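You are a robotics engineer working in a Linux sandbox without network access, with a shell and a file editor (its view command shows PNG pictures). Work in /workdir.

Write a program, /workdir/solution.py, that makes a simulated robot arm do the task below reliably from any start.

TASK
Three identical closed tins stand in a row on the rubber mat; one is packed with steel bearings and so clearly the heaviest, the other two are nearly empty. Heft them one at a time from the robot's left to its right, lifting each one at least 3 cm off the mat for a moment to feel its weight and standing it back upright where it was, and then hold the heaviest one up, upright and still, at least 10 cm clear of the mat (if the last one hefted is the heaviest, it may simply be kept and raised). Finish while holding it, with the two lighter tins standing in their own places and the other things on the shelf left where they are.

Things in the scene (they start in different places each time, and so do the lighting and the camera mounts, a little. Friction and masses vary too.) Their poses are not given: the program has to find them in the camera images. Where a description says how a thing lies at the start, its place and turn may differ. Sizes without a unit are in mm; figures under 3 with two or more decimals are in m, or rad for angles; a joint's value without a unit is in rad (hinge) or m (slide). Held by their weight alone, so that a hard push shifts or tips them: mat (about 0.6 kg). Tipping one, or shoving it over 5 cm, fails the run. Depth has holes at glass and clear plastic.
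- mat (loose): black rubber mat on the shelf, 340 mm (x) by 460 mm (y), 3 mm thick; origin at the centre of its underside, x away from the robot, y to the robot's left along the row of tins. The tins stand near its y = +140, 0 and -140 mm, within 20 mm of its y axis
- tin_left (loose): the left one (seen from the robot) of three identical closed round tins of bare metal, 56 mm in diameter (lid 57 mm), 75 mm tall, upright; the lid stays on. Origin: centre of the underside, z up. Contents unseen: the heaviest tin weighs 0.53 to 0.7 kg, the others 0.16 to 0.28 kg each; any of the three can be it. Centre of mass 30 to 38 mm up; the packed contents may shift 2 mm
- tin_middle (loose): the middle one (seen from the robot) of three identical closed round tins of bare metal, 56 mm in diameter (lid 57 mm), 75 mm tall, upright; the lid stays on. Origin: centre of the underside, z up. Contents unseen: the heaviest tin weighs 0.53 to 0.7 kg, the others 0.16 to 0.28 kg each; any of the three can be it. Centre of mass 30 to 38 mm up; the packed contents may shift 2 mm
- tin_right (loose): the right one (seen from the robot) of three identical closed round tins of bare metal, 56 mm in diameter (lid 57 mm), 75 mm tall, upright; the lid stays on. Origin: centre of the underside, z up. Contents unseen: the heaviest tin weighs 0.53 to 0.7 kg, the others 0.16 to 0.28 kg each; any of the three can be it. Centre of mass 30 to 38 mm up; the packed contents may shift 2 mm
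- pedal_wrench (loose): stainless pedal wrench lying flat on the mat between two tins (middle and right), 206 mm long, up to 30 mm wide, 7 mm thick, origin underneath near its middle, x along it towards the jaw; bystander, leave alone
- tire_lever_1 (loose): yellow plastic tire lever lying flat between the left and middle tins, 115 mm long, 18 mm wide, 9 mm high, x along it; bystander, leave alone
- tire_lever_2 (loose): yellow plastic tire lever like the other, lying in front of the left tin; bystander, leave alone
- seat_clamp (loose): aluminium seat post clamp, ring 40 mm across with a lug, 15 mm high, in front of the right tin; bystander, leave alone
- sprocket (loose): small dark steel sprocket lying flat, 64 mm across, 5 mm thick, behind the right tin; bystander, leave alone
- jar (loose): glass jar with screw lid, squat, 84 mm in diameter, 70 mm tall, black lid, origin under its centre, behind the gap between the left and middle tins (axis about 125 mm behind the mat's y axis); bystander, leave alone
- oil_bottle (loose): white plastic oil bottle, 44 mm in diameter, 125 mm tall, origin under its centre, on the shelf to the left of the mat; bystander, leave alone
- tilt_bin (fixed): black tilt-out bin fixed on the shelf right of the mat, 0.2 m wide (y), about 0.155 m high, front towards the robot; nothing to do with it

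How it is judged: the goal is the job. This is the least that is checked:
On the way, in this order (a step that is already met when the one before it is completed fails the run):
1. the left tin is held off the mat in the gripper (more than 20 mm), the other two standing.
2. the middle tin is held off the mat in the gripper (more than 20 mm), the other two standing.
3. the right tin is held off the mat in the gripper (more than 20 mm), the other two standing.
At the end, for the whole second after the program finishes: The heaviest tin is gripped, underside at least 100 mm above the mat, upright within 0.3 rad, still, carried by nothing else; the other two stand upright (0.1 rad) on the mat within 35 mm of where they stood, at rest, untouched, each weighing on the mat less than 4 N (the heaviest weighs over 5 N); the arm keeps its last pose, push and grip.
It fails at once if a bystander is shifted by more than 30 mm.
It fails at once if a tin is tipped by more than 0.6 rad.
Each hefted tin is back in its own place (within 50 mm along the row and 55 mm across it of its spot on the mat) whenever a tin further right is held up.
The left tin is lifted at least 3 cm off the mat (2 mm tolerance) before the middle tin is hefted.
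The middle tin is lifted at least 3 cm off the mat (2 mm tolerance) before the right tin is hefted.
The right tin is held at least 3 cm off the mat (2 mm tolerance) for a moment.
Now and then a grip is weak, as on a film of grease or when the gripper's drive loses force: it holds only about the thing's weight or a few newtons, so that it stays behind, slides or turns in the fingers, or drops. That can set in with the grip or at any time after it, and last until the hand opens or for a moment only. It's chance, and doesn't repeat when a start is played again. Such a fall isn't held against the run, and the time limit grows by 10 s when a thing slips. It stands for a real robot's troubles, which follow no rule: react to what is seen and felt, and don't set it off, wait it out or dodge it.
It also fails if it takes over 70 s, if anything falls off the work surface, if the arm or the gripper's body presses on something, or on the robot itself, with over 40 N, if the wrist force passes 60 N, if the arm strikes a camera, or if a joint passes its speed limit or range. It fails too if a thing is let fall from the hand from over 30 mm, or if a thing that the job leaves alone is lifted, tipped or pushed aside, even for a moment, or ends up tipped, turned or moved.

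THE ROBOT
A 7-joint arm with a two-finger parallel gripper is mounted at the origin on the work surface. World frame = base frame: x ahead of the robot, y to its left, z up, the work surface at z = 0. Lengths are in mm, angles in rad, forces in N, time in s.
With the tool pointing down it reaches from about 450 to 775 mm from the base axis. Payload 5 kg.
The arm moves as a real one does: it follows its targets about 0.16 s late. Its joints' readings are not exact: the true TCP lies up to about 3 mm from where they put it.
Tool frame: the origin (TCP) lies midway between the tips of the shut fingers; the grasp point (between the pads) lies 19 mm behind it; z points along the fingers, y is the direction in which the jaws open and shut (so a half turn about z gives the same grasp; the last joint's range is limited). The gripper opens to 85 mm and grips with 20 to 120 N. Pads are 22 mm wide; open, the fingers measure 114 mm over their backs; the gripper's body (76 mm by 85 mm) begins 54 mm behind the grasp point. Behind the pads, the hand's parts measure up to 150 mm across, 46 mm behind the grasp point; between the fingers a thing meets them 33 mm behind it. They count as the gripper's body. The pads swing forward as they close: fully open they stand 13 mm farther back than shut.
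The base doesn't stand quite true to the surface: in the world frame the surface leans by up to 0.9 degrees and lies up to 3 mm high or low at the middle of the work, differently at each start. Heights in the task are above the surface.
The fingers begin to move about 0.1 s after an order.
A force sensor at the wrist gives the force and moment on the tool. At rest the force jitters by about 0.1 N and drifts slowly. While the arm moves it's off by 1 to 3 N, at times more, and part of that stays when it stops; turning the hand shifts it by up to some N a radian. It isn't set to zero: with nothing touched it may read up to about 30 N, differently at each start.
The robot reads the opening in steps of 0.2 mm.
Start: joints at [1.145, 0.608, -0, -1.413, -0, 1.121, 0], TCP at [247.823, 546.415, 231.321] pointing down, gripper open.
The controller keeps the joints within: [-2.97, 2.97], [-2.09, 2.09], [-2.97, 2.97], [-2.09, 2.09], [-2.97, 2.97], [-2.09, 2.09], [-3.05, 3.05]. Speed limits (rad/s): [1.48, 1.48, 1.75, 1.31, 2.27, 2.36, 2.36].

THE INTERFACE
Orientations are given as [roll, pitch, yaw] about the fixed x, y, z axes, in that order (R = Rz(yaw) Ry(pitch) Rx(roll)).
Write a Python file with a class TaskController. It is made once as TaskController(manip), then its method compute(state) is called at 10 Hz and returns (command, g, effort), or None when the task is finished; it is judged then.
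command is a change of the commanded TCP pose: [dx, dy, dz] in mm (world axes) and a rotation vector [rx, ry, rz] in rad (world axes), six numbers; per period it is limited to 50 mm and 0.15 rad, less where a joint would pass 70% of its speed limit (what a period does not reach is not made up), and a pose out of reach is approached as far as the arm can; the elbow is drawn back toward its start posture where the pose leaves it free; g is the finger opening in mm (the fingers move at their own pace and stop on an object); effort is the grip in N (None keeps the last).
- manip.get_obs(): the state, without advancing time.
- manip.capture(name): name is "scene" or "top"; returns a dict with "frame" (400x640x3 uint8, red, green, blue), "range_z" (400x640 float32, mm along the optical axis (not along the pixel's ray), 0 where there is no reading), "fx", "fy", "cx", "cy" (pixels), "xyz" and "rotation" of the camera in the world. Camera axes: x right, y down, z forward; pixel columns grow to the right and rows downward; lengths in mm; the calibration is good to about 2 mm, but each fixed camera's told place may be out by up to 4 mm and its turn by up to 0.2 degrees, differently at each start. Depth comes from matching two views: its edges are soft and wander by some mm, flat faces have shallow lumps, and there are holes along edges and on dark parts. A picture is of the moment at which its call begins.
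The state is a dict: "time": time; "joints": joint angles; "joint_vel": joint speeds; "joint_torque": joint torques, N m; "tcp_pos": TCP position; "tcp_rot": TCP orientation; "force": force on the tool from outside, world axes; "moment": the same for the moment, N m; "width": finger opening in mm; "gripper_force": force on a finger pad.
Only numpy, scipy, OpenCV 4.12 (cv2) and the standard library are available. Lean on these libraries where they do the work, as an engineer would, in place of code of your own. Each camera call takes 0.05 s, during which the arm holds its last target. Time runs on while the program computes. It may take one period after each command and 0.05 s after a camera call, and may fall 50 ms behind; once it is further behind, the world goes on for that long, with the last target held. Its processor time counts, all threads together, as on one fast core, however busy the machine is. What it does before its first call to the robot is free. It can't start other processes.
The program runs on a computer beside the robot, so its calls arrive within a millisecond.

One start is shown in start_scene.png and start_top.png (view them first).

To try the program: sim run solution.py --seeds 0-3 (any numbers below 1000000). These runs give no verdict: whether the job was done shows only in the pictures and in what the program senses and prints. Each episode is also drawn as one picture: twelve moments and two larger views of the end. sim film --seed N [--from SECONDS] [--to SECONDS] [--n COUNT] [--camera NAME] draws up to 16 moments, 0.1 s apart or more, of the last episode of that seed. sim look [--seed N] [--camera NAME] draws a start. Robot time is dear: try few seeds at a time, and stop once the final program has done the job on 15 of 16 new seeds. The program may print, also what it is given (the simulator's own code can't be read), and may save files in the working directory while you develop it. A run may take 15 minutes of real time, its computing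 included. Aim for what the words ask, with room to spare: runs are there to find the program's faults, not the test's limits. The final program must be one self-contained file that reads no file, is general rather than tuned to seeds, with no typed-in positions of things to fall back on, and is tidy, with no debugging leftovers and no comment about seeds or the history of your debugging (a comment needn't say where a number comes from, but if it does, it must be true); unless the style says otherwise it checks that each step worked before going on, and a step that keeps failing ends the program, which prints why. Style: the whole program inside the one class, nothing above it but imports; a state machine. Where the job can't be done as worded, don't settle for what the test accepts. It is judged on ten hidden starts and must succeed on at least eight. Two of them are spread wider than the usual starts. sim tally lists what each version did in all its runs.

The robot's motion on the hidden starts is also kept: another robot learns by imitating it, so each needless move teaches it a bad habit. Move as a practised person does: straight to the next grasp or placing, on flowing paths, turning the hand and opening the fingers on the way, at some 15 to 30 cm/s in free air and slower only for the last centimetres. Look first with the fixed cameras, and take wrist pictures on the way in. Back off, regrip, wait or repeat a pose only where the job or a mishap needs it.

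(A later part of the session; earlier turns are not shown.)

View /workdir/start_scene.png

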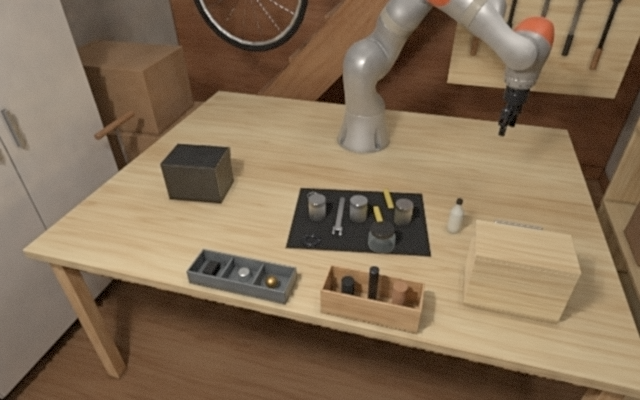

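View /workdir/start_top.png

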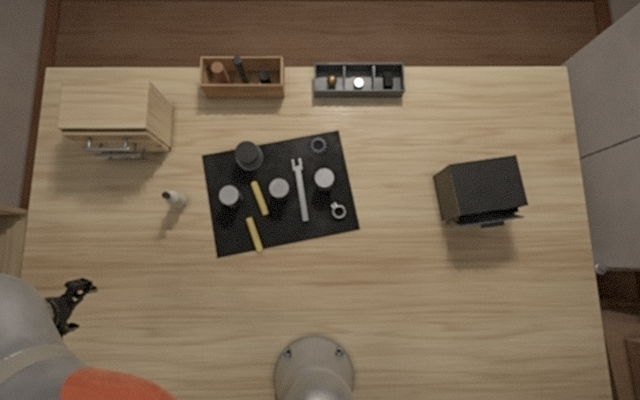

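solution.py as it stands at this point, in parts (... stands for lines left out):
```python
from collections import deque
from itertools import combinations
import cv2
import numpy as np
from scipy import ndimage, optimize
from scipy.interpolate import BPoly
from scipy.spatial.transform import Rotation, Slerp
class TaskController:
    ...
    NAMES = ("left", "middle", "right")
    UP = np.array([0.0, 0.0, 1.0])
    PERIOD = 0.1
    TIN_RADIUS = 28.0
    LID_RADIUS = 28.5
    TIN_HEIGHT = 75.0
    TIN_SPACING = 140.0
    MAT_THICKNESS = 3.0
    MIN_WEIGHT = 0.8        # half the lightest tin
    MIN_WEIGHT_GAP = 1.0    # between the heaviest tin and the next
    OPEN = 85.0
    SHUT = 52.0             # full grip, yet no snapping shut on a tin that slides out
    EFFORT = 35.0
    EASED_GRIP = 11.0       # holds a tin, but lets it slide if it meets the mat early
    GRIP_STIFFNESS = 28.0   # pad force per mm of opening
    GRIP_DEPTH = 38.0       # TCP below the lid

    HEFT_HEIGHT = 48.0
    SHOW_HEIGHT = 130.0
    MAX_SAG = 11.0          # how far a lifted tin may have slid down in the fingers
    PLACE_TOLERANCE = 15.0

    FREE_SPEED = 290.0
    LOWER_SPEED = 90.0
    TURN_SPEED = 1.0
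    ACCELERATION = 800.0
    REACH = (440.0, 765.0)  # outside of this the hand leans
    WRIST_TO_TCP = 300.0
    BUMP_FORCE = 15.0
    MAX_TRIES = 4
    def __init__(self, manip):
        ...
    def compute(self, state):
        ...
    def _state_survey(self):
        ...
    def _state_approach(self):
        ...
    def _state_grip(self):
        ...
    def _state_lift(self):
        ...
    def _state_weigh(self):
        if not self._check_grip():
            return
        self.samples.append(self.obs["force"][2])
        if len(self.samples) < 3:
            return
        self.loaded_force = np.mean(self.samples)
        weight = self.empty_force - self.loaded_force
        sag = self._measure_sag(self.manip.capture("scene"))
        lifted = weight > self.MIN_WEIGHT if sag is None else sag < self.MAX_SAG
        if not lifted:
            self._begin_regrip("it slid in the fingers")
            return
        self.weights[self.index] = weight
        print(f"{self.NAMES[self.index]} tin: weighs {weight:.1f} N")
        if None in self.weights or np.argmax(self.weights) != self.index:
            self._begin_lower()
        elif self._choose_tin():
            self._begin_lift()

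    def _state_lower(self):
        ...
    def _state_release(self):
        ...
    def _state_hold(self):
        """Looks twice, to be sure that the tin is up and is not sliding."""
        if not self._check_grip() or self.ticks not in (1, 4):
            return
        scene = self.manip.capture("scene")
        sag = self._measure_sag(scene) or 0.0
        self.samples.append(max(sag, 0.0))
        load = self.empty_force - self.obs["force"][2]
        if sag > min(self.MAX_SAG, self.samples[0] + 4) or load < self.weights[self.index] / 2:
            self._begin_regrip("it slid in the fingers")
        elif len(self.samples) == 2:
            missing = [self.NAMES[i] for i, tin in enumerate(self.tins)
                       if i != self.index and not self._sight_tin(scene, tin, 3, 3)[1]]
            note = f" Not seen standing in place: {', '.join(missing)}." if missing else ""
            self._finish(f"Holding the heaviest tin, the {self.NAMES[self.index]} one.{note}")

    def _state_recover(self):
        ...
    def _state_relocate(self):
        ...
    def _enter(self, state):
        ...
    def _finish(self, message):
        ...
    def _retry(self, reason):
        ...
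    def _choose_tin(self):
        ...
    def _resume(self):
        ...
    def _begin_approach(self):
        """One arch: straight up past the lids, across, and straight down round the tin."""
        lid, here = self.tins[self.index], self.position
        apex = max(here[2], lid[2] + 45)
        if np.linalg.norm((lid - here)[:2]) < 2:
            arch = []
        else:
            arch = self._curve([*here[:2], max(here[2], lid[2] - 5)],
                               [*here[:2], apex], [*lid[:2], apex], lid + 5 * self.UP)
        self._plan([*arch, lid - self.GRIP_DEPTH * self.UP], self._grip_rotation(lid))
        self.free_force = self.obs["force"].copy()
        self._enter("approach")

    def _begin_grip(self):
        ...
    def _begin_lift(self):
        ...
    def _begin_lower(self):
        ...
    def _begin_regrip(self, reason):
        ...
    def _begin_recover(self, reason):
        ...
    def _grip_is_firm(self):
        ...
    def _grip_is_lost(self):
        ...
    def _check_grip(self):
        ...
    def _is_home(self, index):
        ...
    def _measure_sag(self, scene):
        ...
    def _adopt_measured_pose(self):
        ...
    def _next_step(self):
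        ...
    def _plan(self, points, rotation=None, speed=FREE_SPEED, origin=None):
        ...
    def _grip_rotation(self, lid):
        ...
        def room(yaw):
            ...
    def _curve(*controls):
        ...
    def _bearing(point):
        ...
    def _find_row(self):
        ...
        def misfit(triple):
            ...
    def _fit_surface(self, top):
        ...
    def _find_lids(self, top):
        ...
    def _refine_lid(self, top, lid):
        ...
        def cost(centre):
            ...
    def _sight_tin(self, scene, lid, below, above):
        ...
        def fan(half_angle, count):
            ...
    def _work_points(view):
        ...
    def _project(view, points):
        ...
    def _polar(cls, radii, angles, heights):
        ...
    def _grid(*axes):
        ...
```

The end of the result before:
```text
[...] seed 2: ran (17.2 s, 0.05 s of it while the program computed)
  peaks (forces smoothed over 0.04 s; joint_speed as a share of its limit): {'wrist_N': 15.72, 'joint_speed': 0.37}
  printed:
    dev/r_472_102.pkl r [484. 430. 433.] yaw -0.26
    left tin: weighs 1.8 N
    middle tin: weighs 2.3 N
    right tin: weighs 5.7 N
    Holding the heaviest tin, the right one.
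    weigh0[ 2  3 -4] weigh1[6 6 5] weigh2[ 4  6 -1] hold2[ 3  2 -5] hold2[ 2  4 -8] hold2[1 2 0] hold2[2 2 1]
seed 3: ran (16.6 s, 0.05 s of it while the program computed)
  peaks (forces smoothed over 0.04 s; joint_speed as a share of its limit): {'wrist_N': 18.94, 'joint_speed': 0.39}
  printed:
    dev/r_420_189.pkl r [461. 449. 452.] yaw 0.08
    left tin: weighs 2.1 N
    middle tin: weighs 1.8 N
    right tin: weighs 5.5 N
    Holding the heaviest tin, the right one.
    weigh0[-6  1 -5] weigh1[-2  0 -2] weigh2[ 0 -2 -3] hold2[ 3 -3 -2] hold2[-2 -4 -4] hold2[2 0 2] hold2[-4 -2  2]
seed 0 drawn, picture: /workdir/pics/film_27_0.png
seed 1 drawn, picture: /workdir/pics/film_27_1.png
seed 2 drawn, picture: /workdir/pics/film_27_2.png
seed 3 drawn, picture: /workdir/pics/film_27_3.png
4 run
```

```bash
cd /workdir; cat > dev/pr.py <<'E'
import pickle,sys,numpy as np
np.set_printoptions(precision=1,suppress=True,linewidth=200,floatmode='fixed')
for l in pickle.load(open(sys.argv[1],'rb')):
    if float(sys.argv[2])<=l['time']<=float(sys.argv[3]): print(f"{l['time']:.2f} {l['tag']} z{l['cmd'][2]:.1f}",l['tcp_pos'],f"Fz{l['force'][2]:.1f} g{l['g']:.1f} w{l['width']:.1f} {l['gripper_force']:.1f}")
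E
python3 dev/pr.py dev/r_584_283.pkl 2.3 12
```

View /workdir/pics/film_27_1.png

```text
2.36 approach0 z88.4 [569.8 295.9 131.9] Fz-1.8 g85.0 w85.0 0.0
2.46 approach0 z73.3 [578.1 289.3 114.6] Fz-2.8 g85.0 w85.0 0.0
2.56 approach0 z61.0 [582.3 285.8  97.2] Fz-3.6 g85.0 w85.0 0.0
2.66 approach0 z51.9 [583.9 284.5  81.4] Fz-2.1 g85.0 w85.0 0.0
2.76 approach0 z46.3 [584.3 284.1  68.1] Fz-2.2 g85.0 w85.0 0.0
2.86 approach0 z44.3 [584.4 284.0  57.5] Fz-3.6 g85.0 w85.0 0.0
2.96 approach0 z44.3 [584.4 283.9  50.3] Fz-3.2 g85.0 w85.0 0.0
3.06 approach0 z44.3 [584.4 283.9  46.4] Fz-3.2 g85.0 w85.0 0.0
3.16 grip0 z44.3 [584.4 283.9  45.0] Fz-2.8 g52.0 w85.0 0.0
3.26 grip0 z44.3 [584.4 283.9  44.5] Fz-2.7 g52.0 w85.0 0.0
3.36 grip0 z44.3 [584.5 283.9  44.4] Fz-2.6 g52.0 w72.8 0.0
3.46 grip0 z44.3 [584.8 283.5  44.5] Fz2.8 g52.0 w58.5 2.8
3.56 lift0 z47.9 [584.8 283.5  44.8] Fz10.7 g52.0 w55.7 34.6
3.66 lift0 z56.8 [584.8 283.5  45.0] Fz-6.3 g52.0 w55.7 37.7
3.76 lift0 z68.3 [584.2 283.8  47.1] Fz-10.2 g52.0 w55.7 38.2
3.86 lift0 z79.9 [584.2 283.8  53.6] Fz-9.6 g52.0 w55.7 38.2
3.96 lift0 z88.8 [584.3 283.9  63.3] Fz-9.8 g52.0 w55.7 38.2
4.06 lift0 z92.3 [584.3 283.9  74.0] Fz-8.0 g52.0 w55.7 38.2
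4.16 lift0 z92.3 [584.4 283.9  83.2] Fz-7.1 g52.0 w55.7 38.2
4.26 lift0 z92.3 [584.4 283.9  88.8] Fz-7.3 g52.0 w55.7 38.2
4.36 lift0 z92.3 [584.4 283.9  91.1] Fz-7.9 g52.0 w55.7 38.2
4.46 weigh0 z92.3 [584.3 283.9  91.8] Fz-8.4 g52.0 w55.7 38.2
4.56 weigh0 z92.3 [584.3 283.8  92.0] Fz-8.5 g52.0 w55.7 38.2
4.66 weigh0 z92.3 [584.3 283.8  92.0] Fz-8.6 g52.0 w55.7 38.2
4.76 lower0 z90.2 [584.3 283.8  92.1] Fz-8.6 g56.1 w55.7 38.2
4.91 lower0 z84.8 [584.3 283.9  91.9] Fz-8.2 g56.1 w55.7 38.2
5.01 lower0 z77.1 [584.3 283.9  90.3] Fz-7.5 g56.3 w56.1 19.9
5.11 lower0 z68.3 [584.4 283.9  86.2] Fz-7.5 g56.3 w56.1 19.9
5.21 lower0 z59.5 [584.4 283.9  79.9] Fz-7.8 g56.4 w56.3 14.1
5.31 lower0 z51.8 [584.4 283.9  72.0] Fz-8.1 g56.4 w56.3 14.1
5.41 lower0 z46.4 [584.3 283.8  63.5] Fz-8.9 g56.4 w56.5 12.2
5.51 lower0 z44.3 [584.3 283.8  55.7] Fz-8.6 g56.4 w56.5 12.2
5.61 lower0 z44.3 [584.2 283.8  49.6] Fz-9.1 g56.5 w56.5 11.5
5.71 lower0 z44.3 [584.2 283.8  46.1] Fz-9.3 g56.5 w56.5 11.5
5.81 lower0 z44.3 [584.2 283.8  44.7] Fz-4.2 g56.5 w56.5 11.5
5.91 release0 z44.6 [584.3 283.9  44.6] Fz4.2 g85.0 w56.5 11.8
6.01 release0 z44.6 [584.3 283.9  44.6] Fz4.6 g85.0 w56.5 11.5
6.11 approach1 z48.2 [584.4 283.9  44.5] Fz-2.5 g85.0 w69.5 0.0
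6.21 approach1 z58.4 [584.3 283.8  44.9] Fz-2.8 g85.0 w82.8 0.0
6.31 approach1 z74.1 [584.2 283.8  47.8] Fz-4.0 g85.0 w85.0 0.0
6.41 approach1 z92.7 [584.2 283.8  55.5] Fz-3.3 g85.0 w85.0 0.0
6.51 approach1 z105.7 [584.5 283.3  68.2] Fz-3.7 g85.0 w85.0 0.0
6.61 approach1 z112.6 [586.2 278.6  84.0] Fz-3.1 g85.0 w85.0 0.0
6.71 approach1 z115.1 [590.7 265.7  98.0] Fz-0.3 g85.0 w85.0 0.0
6.81 approach1 z113.5 [597.3 246.0 107.4] Fz-3.0 g85.0 w85.0 0.0
6.91 approach1 z107.1 [605.1 222.8 112.3] Fz-2.5 g85.0 w85.0 0.0
7.01 approach1 z92.7 [613.2 198.3 112.7] Fz-2.0 g85.0 w85.0 0.0
7.11 approach1 z72.9 [620.8 175.0 108.2] Fz-0.7 g85.0 w85.0 0.0
7.21 approach1 z57.2 [626.7 156.8  97.3] Fz-2.1 g85.0 w85.0 0.0
7.31 approach1 z46.9 [629.2 148.4  81.4] Fz-2.5 g85.0 w85.0 0.0
7.41 approach1 z43.3 [629.9 145.5  65.7] Fz-3.1 g85.0 w85.0 0.0
7.51 approach1 z43.3 [630.1 144.7  53.8] Fz-3.3 g85.0 w85.0 0.0
7.61 approach1 z43.3 [630.0 144.4  47.0] Fz-3.9 g85.0 w85.0 0.0
7.71 grip1 z43.3 [630.1 144.3  44.4] Fz-2.8 g52.0 w85.0 0.0
7.81 grip1 z43.3 [630.1 144.3  43.6] Fz-2.3 g52.0 w85.0 0.0
7.91 grip1 z43.3 [630.2 144.3  43.4] Fz1.1 g52.0 w72.8 2.3
8.01 grip1 z43.3 [630.3 144.1  43.4] Fz-0.1 g52.0 w58.5 1.2
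8.11 lift1 z46.8 [630.4 144.1  43.6] Fz5.7 g52.0 w54.9 35.6
8.21 lift1 z55.7 [630.3 144.1  43.8] Fz-5.9 g52.0 w54.7 37.4
8.31 lift1 z67.3 [630.0 144.3  46.2] Fz-6.0 g52.0 w54.7 37.4
8.41 lift1 z78.8 [630.0 144.3  52.8] Fz-5.7 g52.0 w54.7 37.4
8.51 lift1 z87.7 [630.1 144.3  62.4] Fz-5.7 g52.0 w54.7 37.4
8.61 lift1 z91.3 [630.2 144.3  73.1] Fz-5.5 g52.0 w54.7 37.4
8.71 lift1 z91.3 [630.2 144.3  82.3] Fz-4.6 g52.0 w54.7 37.4
8.81 lift1 z91.3 [630.2 144.3  88.0] Fz-4.4 g52.0 w54.7 37.4
8.91 lift1 z91.3 [630.2 144.3  90.2] Fz-5.1 g52.0 w54.7 37.4
9.01 weigh1 z91.3 [630.1 144.3  90.9] Fz-5.4 g52.0 w54.7 37.4
9.11 weigh1 z91.3 [630.1 144.3  91.1] Fz-5.3 g52.0 w54.7 37.4
9.21 weigh1 z91.3 [630.1 144.3  91.1] Fz-5.2 g52.0 w54.7 37.4
9.31 lower1 z89.2 [630.1 144.3  91.2] Fz-5.3 g55.1 w54.7 37.4
9.46 lower1 z83.8 [630.1 144.3  90.9] Fz-5.1 g55.1 w54.7 37.4
9.56 lower1 z76.1 [630.2 144.3  89.4] Fz-4.3 g55.3 w55.1 19.3
9.66 lower1 z67.3 [630.2 144.3  85.4] Fz-4.5 g55.3 w55.1 19.2
9.76 lower1 z58.5 [630.2 144.3  79.0] Fz-4.2 g55.3 w55.3 12.1
9.86 lower1 z50.8 [630.2 144.3  71.1] Fz-4.9 g55.3 w55.3 12.1
9.96 lower1 z45.3 [630.1 144.3  62.7] Fz-5.7 g55.3 w55.3 11.2
10.06 lower1 z43.3 [630.1 144.3  54.8] Fz-5.1 g55.3 w55.3 11.2
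10.16 lower1 z43.3 [630.0 144.3  48.7] Fz-5.3 g55.3 w55.3 11.1
10.26 lower1 z43.3 [630.0 144.3  45.2] Fz-5.4 g55.3 w55.3 11.1
10.36 lower1 z43.3 [630.0 144.3  43.8] Fz-5.3 g55.3 w55.3 11.0
10.46 release1 z43.5 [630.1 144.3  43.5] Fz0.4 g85.0 w55.3 11.1
10.56 release1 z43.5 [630.2 144.3  43.5] Fz1.2 g85.0 w55.3 11.1
10.66 approach2 z46.8 [630.1 144.3  43.4] Fz-2.5 g85.0 w68.3 0.0
10.76 approach2 z56.3 [630.1 144.2  43.8] Fz-3.2 g85.0 w81.8 0.0
10.86 approach2 z70.8 [630.0 144.2  46.5] Fz-3.3 g85.0 w85.0 0.0
10.96 approach2 z88.7 [630.0 144.2  53.5] Fz-2.7 g85.0 w85.0 0.0
11.06 approach2 z103.4 [630.2 143.9  65.4] Fz-3.0 g85.0 w85.0 0.0
11.16 approach2 z111.6 [631.0 140.9  80.7] Fz-3.0 g85.0 w85.0 0.0
11.26 approach2 z114.4 [633.5 130.4  95.3] Fz-1.3 g85.0 w85.0 0.0
11.36 approach2 z112.5 [637.5 112.9 105.7] Fz-1.7 g85.0 w85.0 0.0
11.46 approach2 z104.8 [642.3  91.4 111.1] Fz-1.9 g85.0 w85.0 0.0
11.56 approach2 z88.4 [647.4  68.4 111.5] Fz-1.3 g85.0 w85.0 0.0
11.66 approach2 z69.9 [652.1  46.9 106.2] Fz-1.2 g85.0 w85.0 0.0
11.76 approach2 z55.4 [655.3  31.6  94.1] Fz-1.4 g85.0 w85.0 0.0
11.86 approach2 z46.0 [656.5  25.1  78.3] Fz-2.1 g85.0 w85.0 0.0
11.96 approach2 z42.6 [656.8  23.1  63.5] Fz-2.8 g85.0 w85.0 0.0
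```

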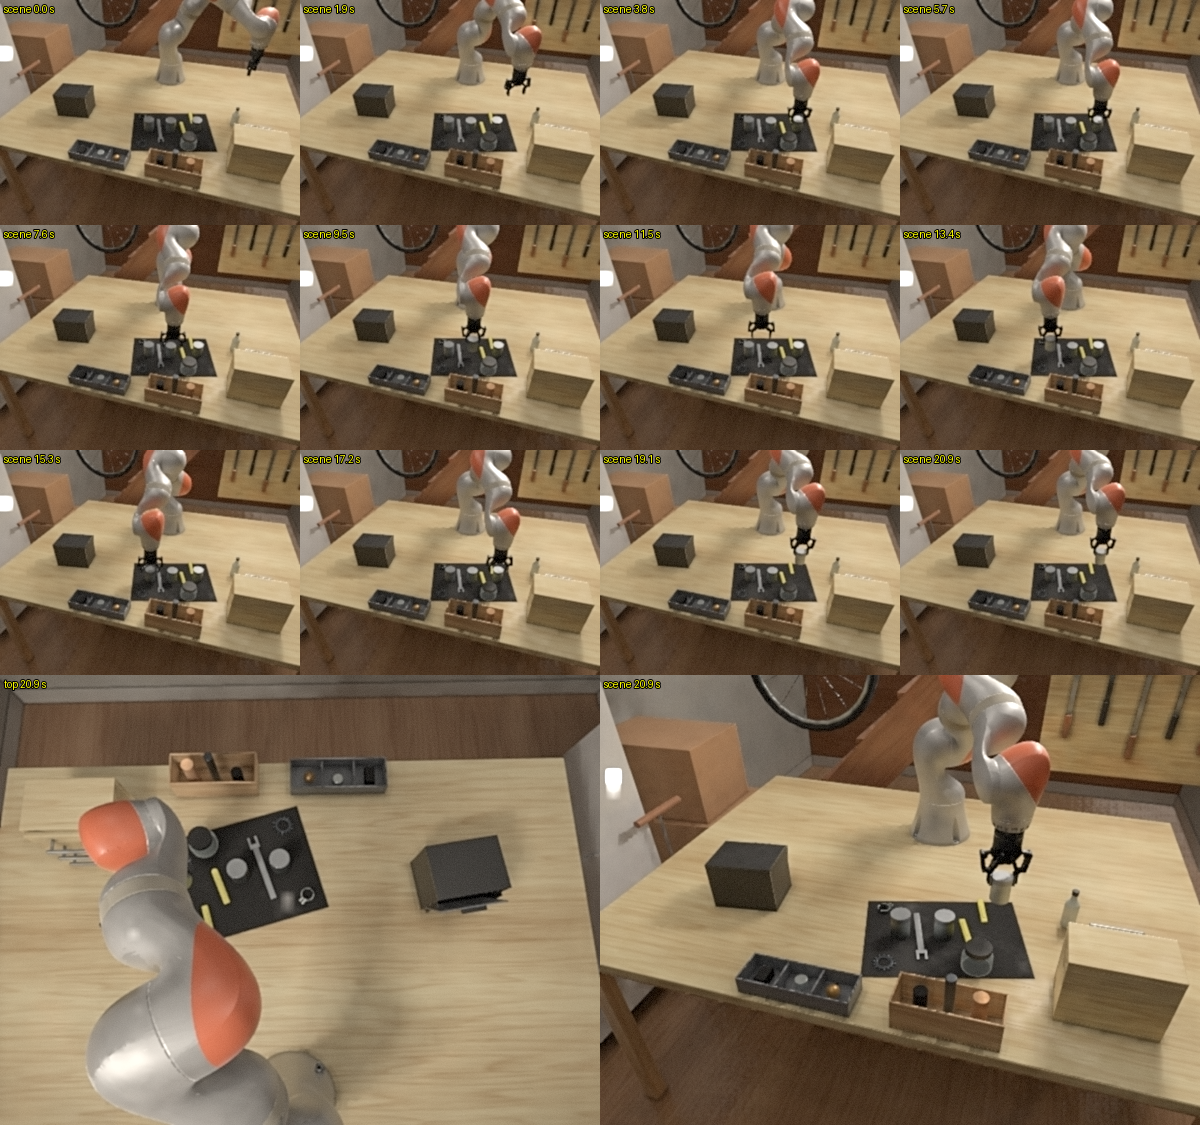

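```bash
cd /workdir; python3 - <<'E'
s=open('solution.py').read()
s=s.replace("lid + 5 * self.UP)","lid + 10 * self.UP)").replace("max(here[2], lid[2] - 5)]","max(here[2], lid[2])]")
s=s.replace("min(self.MAX_SAG, self.samples[0] + 4) or load < self.weights[self.index] / 2","min(self.MAX_SHOW_SAG, self.samples[0] + 6) or load < self.weights[self.index] / 2")
s=s.replace("    MAX_SAG = 11.0          # how far a lifted tin may have slid down in the fingers\n","    MAX_HEFT_SAG = 11.0     # how far a lifted tin may have slid down in the fingers\n    MAX_SHOW_SAG = 15.0\n").replace("self.MAX_SAG","self.MAX_HEFT_SAG")
open('solution.py','w').write(s)
E
cat > dev/inj.txt <<'E'
B2=TaskController
class TaskController(B2):
    left=0
    def inject(s,out):
        for key,(n,g) in PLAN.items():
            if key==(s.state,'S' if s.showing else s.index,s.ticks) and key not in s.done: s.done.add(key); s.left=n; s.gg=s.obs['width']+g; print('INJ',key,round(s.obs['time'],1))
        if s.left>0 and out[1]<80: s.left-=1; return out[0],s.gg,out[2]
        s.left=0
        return out
E
(cat solution.py dev/wrap.txt dev/inj.txt; echo "PLAN={('lift',0,3):(1,3),('lift',1,2):(3,3),('lower',2,4):(1,3),('lift','S',4):(1,1.3)}") > injA.py
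(cat solution.py dev/wrap.txt dev/inj.txt; echo "PLAN={('lift',0,1):(10,1.5),('lower',1,2):(2,3),('weigh',2,1):(2,3),('hold','S',1):(2,3)}") > injB.py
sim run injA.py --seeds 5-6; sim run injB.py --seeds 7-8
```

```text
seed 5: ran (24.82 s, 0.07 s of it while the program computed)
  peaks (forces smoothed over 0.04 s; joint_speed as a share of its limit): {'wrist_N': 13.15, 'joint_speed': 0.34}
  printed:
    dev/r_511_147.pkl r [532. 495. 502.] yaw -0.09
    INJ ('lift', 0, 3) 4.0
    left tin: it slipped out of the fingers
    left tin: weighs 2.4 N
    INJ ('lift', 1, 2) 11.1
    middle tin: it slipped out of the fingers
    middle tin: weighs 2.3 N
    right tin: weighs 5.6 N
    INJ ('lift', 'S', 4) 19.7
    right tin: it slipped out of the fingers
    right tin: it is not seen standing upright
    right tin: it is not seen standing upright
    Stopped after 4 failures: right tin: it is not seen standing upright.
    recover0[-4 -3  2] weigh0[-2  3  0] recover1[-2  1 -1] weigh1[4 3 4] weigh2[4 2 3] recover2[-15   9   3]UNSEEN
seed 6: ran (32.96 s, 0.06 s of it while the program computed)
  peaks (forces smoothed over 0.04 s; joint_speed as a share of its limit): {'wrist_N': 16.38, 'joint_speed': 0.33}
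  printed:
    dev/r_533_188.pkl r [566. 515. 491.] yaw -0.18
    INJ ('lift', 0, 3) 3.9
    left tin: it slipped out of the fingers
    left tin: weighs 1.5 N
    INJ ('lift', 1, 2) 11.0
    middle tin: it slipped out of the fingers
    middle tin: weighs 5.6 N
    right tin: weighs 1.8 N
    INJ ('lower', 2, 4) 19.6
    right tin: it dropped on the way down
    INJ ('lift', 'S', 4) 22.9
    middle tin: it slipped out of the fingers
    Holding the heaviest tin, the middle one.
    recover0[ 0 -3  2] weigh0[-5 -2 -2] recover1[-4 -2 -1] weigh1[-2 -1 -2] weigh2[-4 -4 -5] recover2[-1  4  0] recover1[-10  -2  -2] hold1[-3 -3 -2] hold1[-2 -3 -4] hold1[ 1 -2  3] hold1[-2  3  0]
seed 5 drawn, picture: /workdir/pics/film_29_5.png
seed 6 drawn, picture: /workdir/pics/film_29_6.png
2 run
seed 7: ran (35.0 s)
  peaks (forces smoothed over 0.04 s; joint_speed as a share of its limit): {'wrist_N': 14.52, 'joint_speed': 0.33}
  printed:
    dev/r_587_91.pkl r [595. 576. 564.] yaw -0.19
    INJ ('lift', 0, 1) 4.2
    left tin: it slipped out of the fingers
    left tin: weighs 2.4 N
    middle tin: weighs 5.7 N
    INJ ('lower', 1, 2) 12.8
    middle tin: it dropped on the way down
    INJ ('weigh', 2, 1) 21.8
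    right tin: it slipped out of the fingers
    right tin: weighs 2.0 N
    INJ ('hold', 'S', 1) 29.8
    middle tin: it slipped out of the fingers
    middle tin: it is not seen standing upright
    middle tin: it is not seen standing upright
    Stopped after 4 failures: middle tin: it is not seen standing upright.
    recover0[ 1 -2 -2] weigh0[ 1 -2 -4] weigh1[ 2  2 -3] recover1[ 4 13 -2] recover2[ 1  1 -1] weigh2[ 5  2 -2] hold1[ 3  1 -4] recover1[15  7 -3]UNSEEN
seed 8: ran (45.7 s)
  peaks (forces smoothed over 0.04 s; joint_speed as a share of its limit): {'wrist_N': 25.03, 'joint_speed': 0.35}
  printed:
    dev/r_497_191.pkl r [534. 502. 534.] yaw 0.1
    INJ ('lift', 0, 1) 3.5
    left tin: it slipped out of the fingers
    left tin: weighs 2.1 N
    middle tin: weighs 5.8 N
    INJ ('lower', 1, 2) 12.1
    middle tin: it dropped on the way down
    INJ ('weigh', 2, 1) 20.9
    right tin: it slipped out of the fingers
    right tin: weighs 1.7 N
    INJ ('hold', 'S', 1) 28.9
    middle tin: it slipped out of the fingers
    middle tin: the grip went weak
    middle tin: it dropped on the way down
    Stopped after 4 failures: middle tin: it slipped out of the fingers.
    recover0[ 2  1 -1] weigh0[-3  2 -3] weigh1[-1  1  0] recover1[ 5 -8  2] recover2[-2 -5  2] weigh2[-2 -3 -2] hold1[-2  1  3] recover1[-15  -8   3]UNSEEN recover1[-10  11   3]UNSEEN
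seed 7 drawn, picture: /workdir/pics/film_31_7.png
seed 8 drawn, picture: /workdir/pics/film_31_8.png
2 run
```

View /workdir/pics/film_31_7.png

View /workdir/pics/film_31_8.png

```bash
cd /workdir; python3 dev/pr.py dev/r_497_191.pkl 33.5 46 | grep -v -E 'relocate'; python3 dev/pr.py dev/r_587_91.pkl 12.5 14
```

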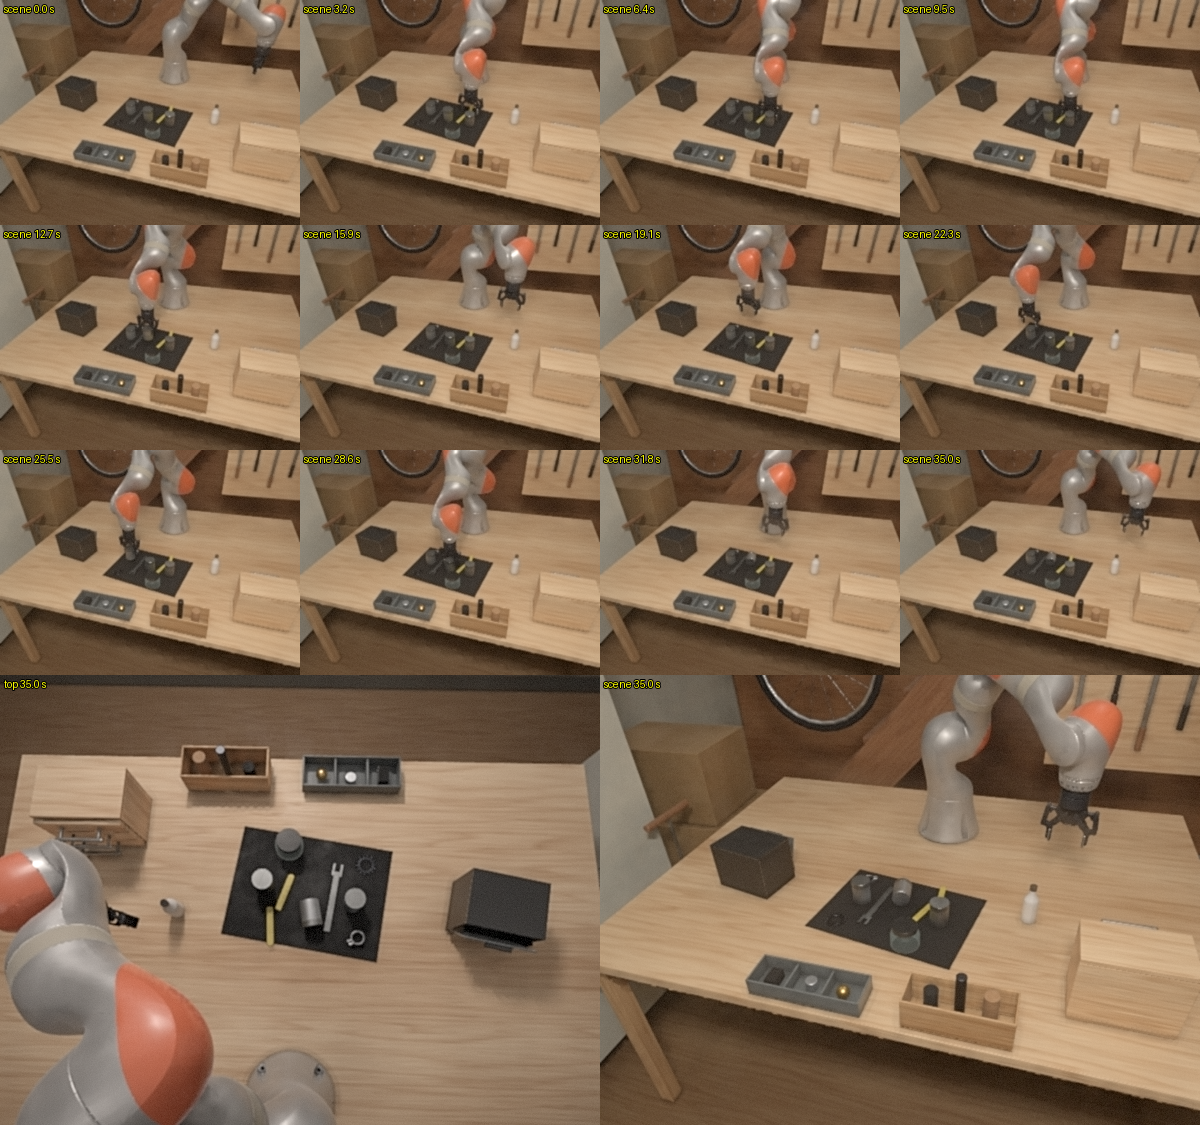

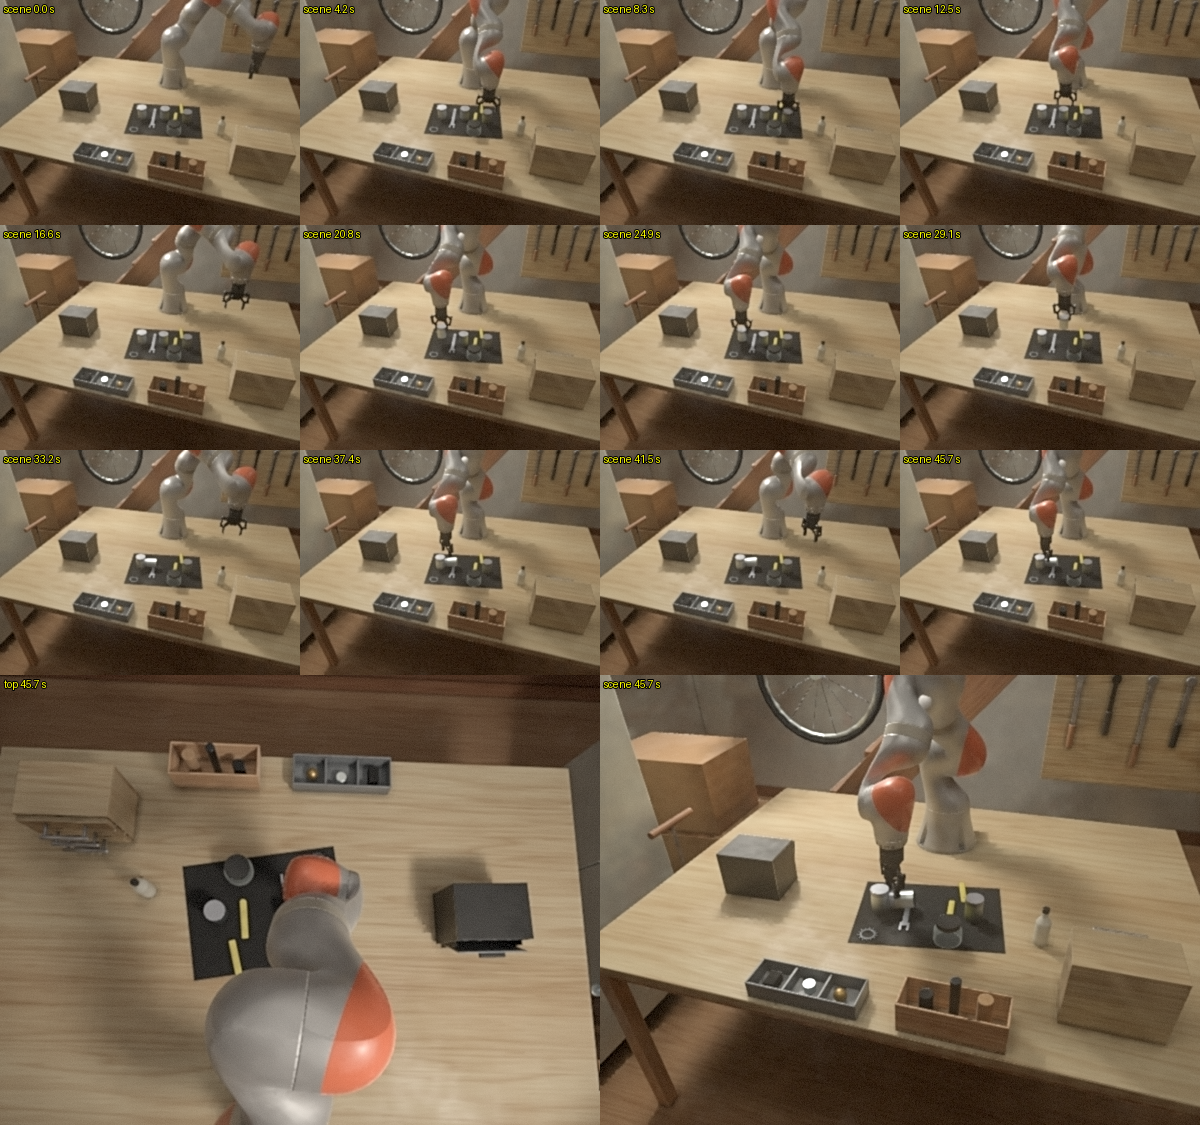

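```text
33.50 approach1 z225.0 [404.6 367.7 228.3] Fz4.6 g85.0 w85.0 0.0
33.60 approach1 z223.1 [410.2 346.5 227.2] Fz5.4 g85.0 w85.0 0.0
33.70 approach1 z220.8 [416.2 324.0 225.7] Fz5.7 g85.0 w85.0 0.0
33.80 approach1 z218.1 [422.5 300.2 223.9] Fz4.8 g85.0 w85.0 0.0
33.90 approach1 z214.9 [429.0 275.4 221.8] Fz5.3 g85.0 w85.0 0.0
34.00 approach1 z211.3 [435.7 249.8 219.3] Fz6.7 g85.0 w85.0 0.0
34.10 approach1 z207.1 [442.6 223.6 216.3] Fz5.5 g85.0 w85.0 0.0
34.20 approach1 z202.3 [449.6 197.0 212.9] Fz5.3 g85.0 w85.0 0.0
34.30 approach1 z196.8 [456.6 170.2 208.9] Fz5.5 g85.0 w85.0 0.0
34.40 approach1 z190.5 [463.6 143.4 204.3] Fz5.3 g85.0 w85.0 0.0
34.50 approach1 z183.3 [470.6 116.8 199.2] Fz6.7 g85.0 w85.0 0.0
34.60 approach1 z175.1 [477.4  90.6 193.2] Fz5.3 g85.0 w85.0 0.0
34.70 approach1 z165.8 [484.0  65.1 186.5] Fz6.3 g85.0 w85.0 0.0
34.80 approach1 z155.1 [490.4  40.6 178.8] Fz6.5 g85.0 w85.0 0.0
34.90 approach1 z142.5 [496.5  17.3 170.0] Fz4.7 g85.0 w85.0 0.0
35.00 approach1 z128.1 [502.1  -4.3 159.8] Fz5.6 g85.0 w85.0 0.0
35.10 approach1 z111.8 [507.1 -23.7 148.1] Fz4.6 g85.0 w85.0 0.0
35.20 approach1 z95.0 [511.2 -40.0 134.6] Fz5.3 g85.0 w85.0 0.0
35.30 approach1 z79.7 [514.3 -52.1 119.3] Fz6.8 g85.0 w85.0 0.0
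35.40 approach1 z66.7 [516.0 -59.2 103.2] Fz5.7 g85.0 w85.0 0.0
35.50 approach1 z56.3 [516.6 -62.1  87.6] Fz4.6 g85.0 w85.0 0.0
35.60 approach1 z48.6 [516.8 -63.0  73.8] Fz4.6 g85.0 w85.0 0.0
35.70 approach1 z43.8 [516.8 -63.3  62.3] Fz4.0 g85.0 w85.0 0.0
35.80 approach1 z42.2 [516.8 -63.4  53.4] Fz4.9 g85.0 w85.0 0.0
35.90 approach1 z42.2 [516.7 -63.4  47.3] Fz4.5 g85.0 w85.0 0.0
36.00 approach1 z42.2 [516.7 -63.4  44.0] Fz4.8 g85.0 w85.0 0.0
36.10 grip1 z42.2 [516.7 -63.4  42.8] Fz5.2 g52.0 w85.0 0.0
36.20 grip1 z42.2 [516.7 -63.4  42.4] Fz5.2 g52.0 w85.0 0.0
36.30 grip1 z42.2 [517.2 -63.3  42.4] Fz14.2 g52.0 w72.8 4.1
36.40 lift1 z45.9 [517.2 -63.4  42.5] Fz33.3 g52.0 w58.7 31.2
36.50 lift1 z55.7 [517.5 -63.9  43.2] Fz28.6 g52.0 w56.3 31.9
36.60 lower1 z55.7 [517.4 -64.0  46.0] Fz7.3 g52.5 w52.5 10.8
36.70 recover1 z56.3 [516.8 -63.3  51.3] Fz5.2 g85.0 w51.9 0.2
36.80 recover1 z59.1 [516.7 -63.0  54.3] Fz5.2 g85.0 w52.5 0.2
36.90 recover1 z66.4 [516.7 -63.1  55.9] Fz4.8 g85.0 w65.5 0.1
37.00 recover1 z75.7 [516.7 -63.2  58.5] Fz4.6 g85.0 w79.2 0.0
37.10 recover1 z85.1 [516.7 -63.3  64.0] Fz4.6 g85.0 w85.0 0.0
37.20 recover1 z92.3 [516.8 -63.3  71.8] Fz5.4 g85.0 w85.0 0.0
37.30 recover1 z95.2 [516.8 -63.3  80.5] Fz5.0 g85.0 w85.0 0.0
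37.40 recover1 z95.2 [516.9 -63.3  88.0] Fz5.2 g85.0 w85.0 0.0
37.50 recover1 z95.2 [516.9 -63.3  92.6] Fz5.8 g85.0 w85.0 0.0
37.60 recover1 z95.2 [516.8 -63.3  94.4] Fz5.4 g85.0 w85.0 0.0
37.70 recover1 z95.2 [516.8 -63.3  95.0] Fz5.1 g85.0 w85.0 0.0
40.65 approach1 z231.3 [467.5 374.1 231.5] Fz5.4 g85.0 w85.0 0.0
40.80 approach1 z231.3 [467.3 375.7 231.3] Fz5.0 g85.0 w85.0 0.0
40.90 approach1 z231.1 [467.5 374.5 231.3] Fz5.2 g85.0 w85.0 0.0
41.00 approach1 z230.8 [467.9 370.4 231.2] Fz4.9 g85.0 w85.0 0.0
41.10 approach1 z230.3 [468.6 363.3 231.1] Fz5.5 g85.0 w85.0 0.0
41.20 approach1 z229.6 [469.8 352.9 230.9] Fz4.7 g85.0 w85.0 0.0
41.30 approach1 z228.6 [471.2 339.7 230.5] Fz4.1 g85.0 w85.0 0.0
41.40 approach1 z227.2 [472.9 323.9 229.9] Fz5.2 g85.0 w85.0 0.0
41.50 approach1 z225.3 [474.8 305.6 229.0] Fz5.5 g85.0 w85.0 0.0
41.60 approach1 z223.1 [477.0 285.3 227.7] Fz5.7 g85.0 w85.0 0.0
41.70 approach1 z220.2 [479.3 263.1 226.1] Fz6.2 g85.0 w85.0 0.0
41.80 approach1 z216.8 [481.8 239.4 224.0] Fz5.4 g85.0 w85.0 0.0
41.90 approach1 z212.6 [484.4 214.4 221.4] Fz5.7 g85.0 w85.0 0.0
42.00 approach1 z207.7 [487.1 188.4 218.2] Fz4.5 g85.0 w85.0 0.0
42.10 approach1 z201.9 [489.8 161.6 214.4] Fz4.9 g85.0 w85.0 0.0
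42.20 approach1 z195.0 [492.6 134.5 209.8] Fz5.2 g85.0 w85.0 0.0
42.30 approach1 z187.0 [495.4 107.3 204.3] Fz5.1 g85.0 w85.0 0.0
42.40 approach1 z177.5 [498.1  80.3 197.9] Fz6.8 g85.0 w85.0 0.0
42.50 approach1 z166.4 [500.8  53.9 190.4] Fz5.3 g85.0 w85.0 0.0
42.60 approach1 z153.3 [503.3  28.5 181.5] Fz5.1 g85.0 w85.0 0.0
42.70 approach1 z138.1 [505.7   4.5 171.2] Fz6.2 g85.0 w85.0 0.0
42.80 approach1 z120.7 [507.9 -17.3 159.0] Fz5.9 g85.0 w85.0 0.0
42.90 approach1 z102.3 [509.7 -36.0 144.8] Fz5.6 g85.0 w85.0 0.0
43.00 approach1 z85.1 [511.1 -50.5 128.5] Fz5.8 g85.0 w85.0 0.0
43.10 approach1 z70.4 [511.9 -59.8 111.1] Fz5.5 g85.0 w85.0 0.0
43.20 approach1 z58.5 [512.2 -64.1  93.9] Fz5.7 g85.0 w85.0 0.0
43.30 approach1 z49.6 [512.2 -65.6  78.4] Fz4.7 g85.0 w85.0 0.0
43.40 approach1 z44.1 [512.2 -66.0  65.3] Fz3.7 g85.0 w85.0 0.0
43.50 approach1 z42.2 [512.1 -66.2  55.1] Fz3.9 g85.0 w85.0 0.0
43.60 approach1 z42.2 [512.1 -66.2  48.1] Fz3.9 g85.0 w85.0 0.0
43.70 approach1 z42.2 [512.0 -66.2  44.3] Fz4.9 g85.0 w85.0 0.0
43.80 grip1 z42.2 [512.1 -66.2  42.9] Fz5.1 g52.0 w85.0 0.0
43.90 grip1 z42.2 [512.1 -66.2  42.4] Fz5.3 g52.0 w85.0 0.0
44.00 grip1 z42.2 [512.1 -66.2  42.3] Fz5.4 g52.0 w72.8 0.0
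44.10 grip1 z42.2 [512.7 -66.1  42.5] Fz10.0 g52.0 w58.5 2.1
44.20 lift1 z45.9 [512.6 -66.5  42.7] Fz22.1 g52.0 w53.3 29.4
44.30 lift1 z55.8 [512.5 -66.5  43.0] Fz17.7 g52.0 w52.7 27.6
44.40 finished1 z55.8 [512.2 -66.4  45.6] Fz2.8 g52.0 w52.1 3.7
12.50 weigh1 z86.4 [574.2 -43.4  86.2] Fz-5.4 g52.0 w55.1 38.2
12.60 lower1 z84.4 [574.2 -43.4  86.2] Fz-5.6 g55.5 w55.1 38.2
12.75 lower1 z78.9 [574.2 -43.4  86.0] Fz-5.3 g55.5 w55.1 38.2
12.85 lower1 z71.2 [574.3 -43.4  84.4] Fz-5.1 g55.5 w55.5 11.9
12.95 recover1 z85.6 [574.5 -43.4  80.6] Fz1.5 g85.0 w58.1 0.0
13.05 recover1 z87.1 [574.3 -43.7  77.0] Fz13.4 g85.0 w58.1 7.2
13.15 recover1 z89.9 [574.4 -43.4  81.2] Fz1.0 g85.0 w71.0 0.0
13.25 recover1 z91.4 [574.5 -43.4  85.3] Fz0.7 g85.0 w84.0 0.0
13.35 recover1 z91.4 [574.5 -43.4  88.3] Fz0.8 g85.0 w85.0 0.0
13.45 recover1 z91.4 [574.5 -43.4  90.2] Fz0.9 g85.0 w85.0 0.0
13.55 recover1 z91.4 [574.5 -43.4  91.1] Fz0.6 g85.0 w85.0 0.0
13.65 recover1 z91.4 [574.5 -43.4  91.3] Fz0.6 g85.0 w85.0 0.0
13.75 relocate1 z93.4 [574.5 -43.4  91.4] Fz0.5 g85.0 w85.0 0.0
13.90 relocate1 z99.1 [574.4 -43.4  91.6] Fz0.1 g85.0 w85.0 0.0
14.00 relocate1 z108.3 [574.4 -43.4  93.2] Fz-0.5 g85.0 w85.0 0.0
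```

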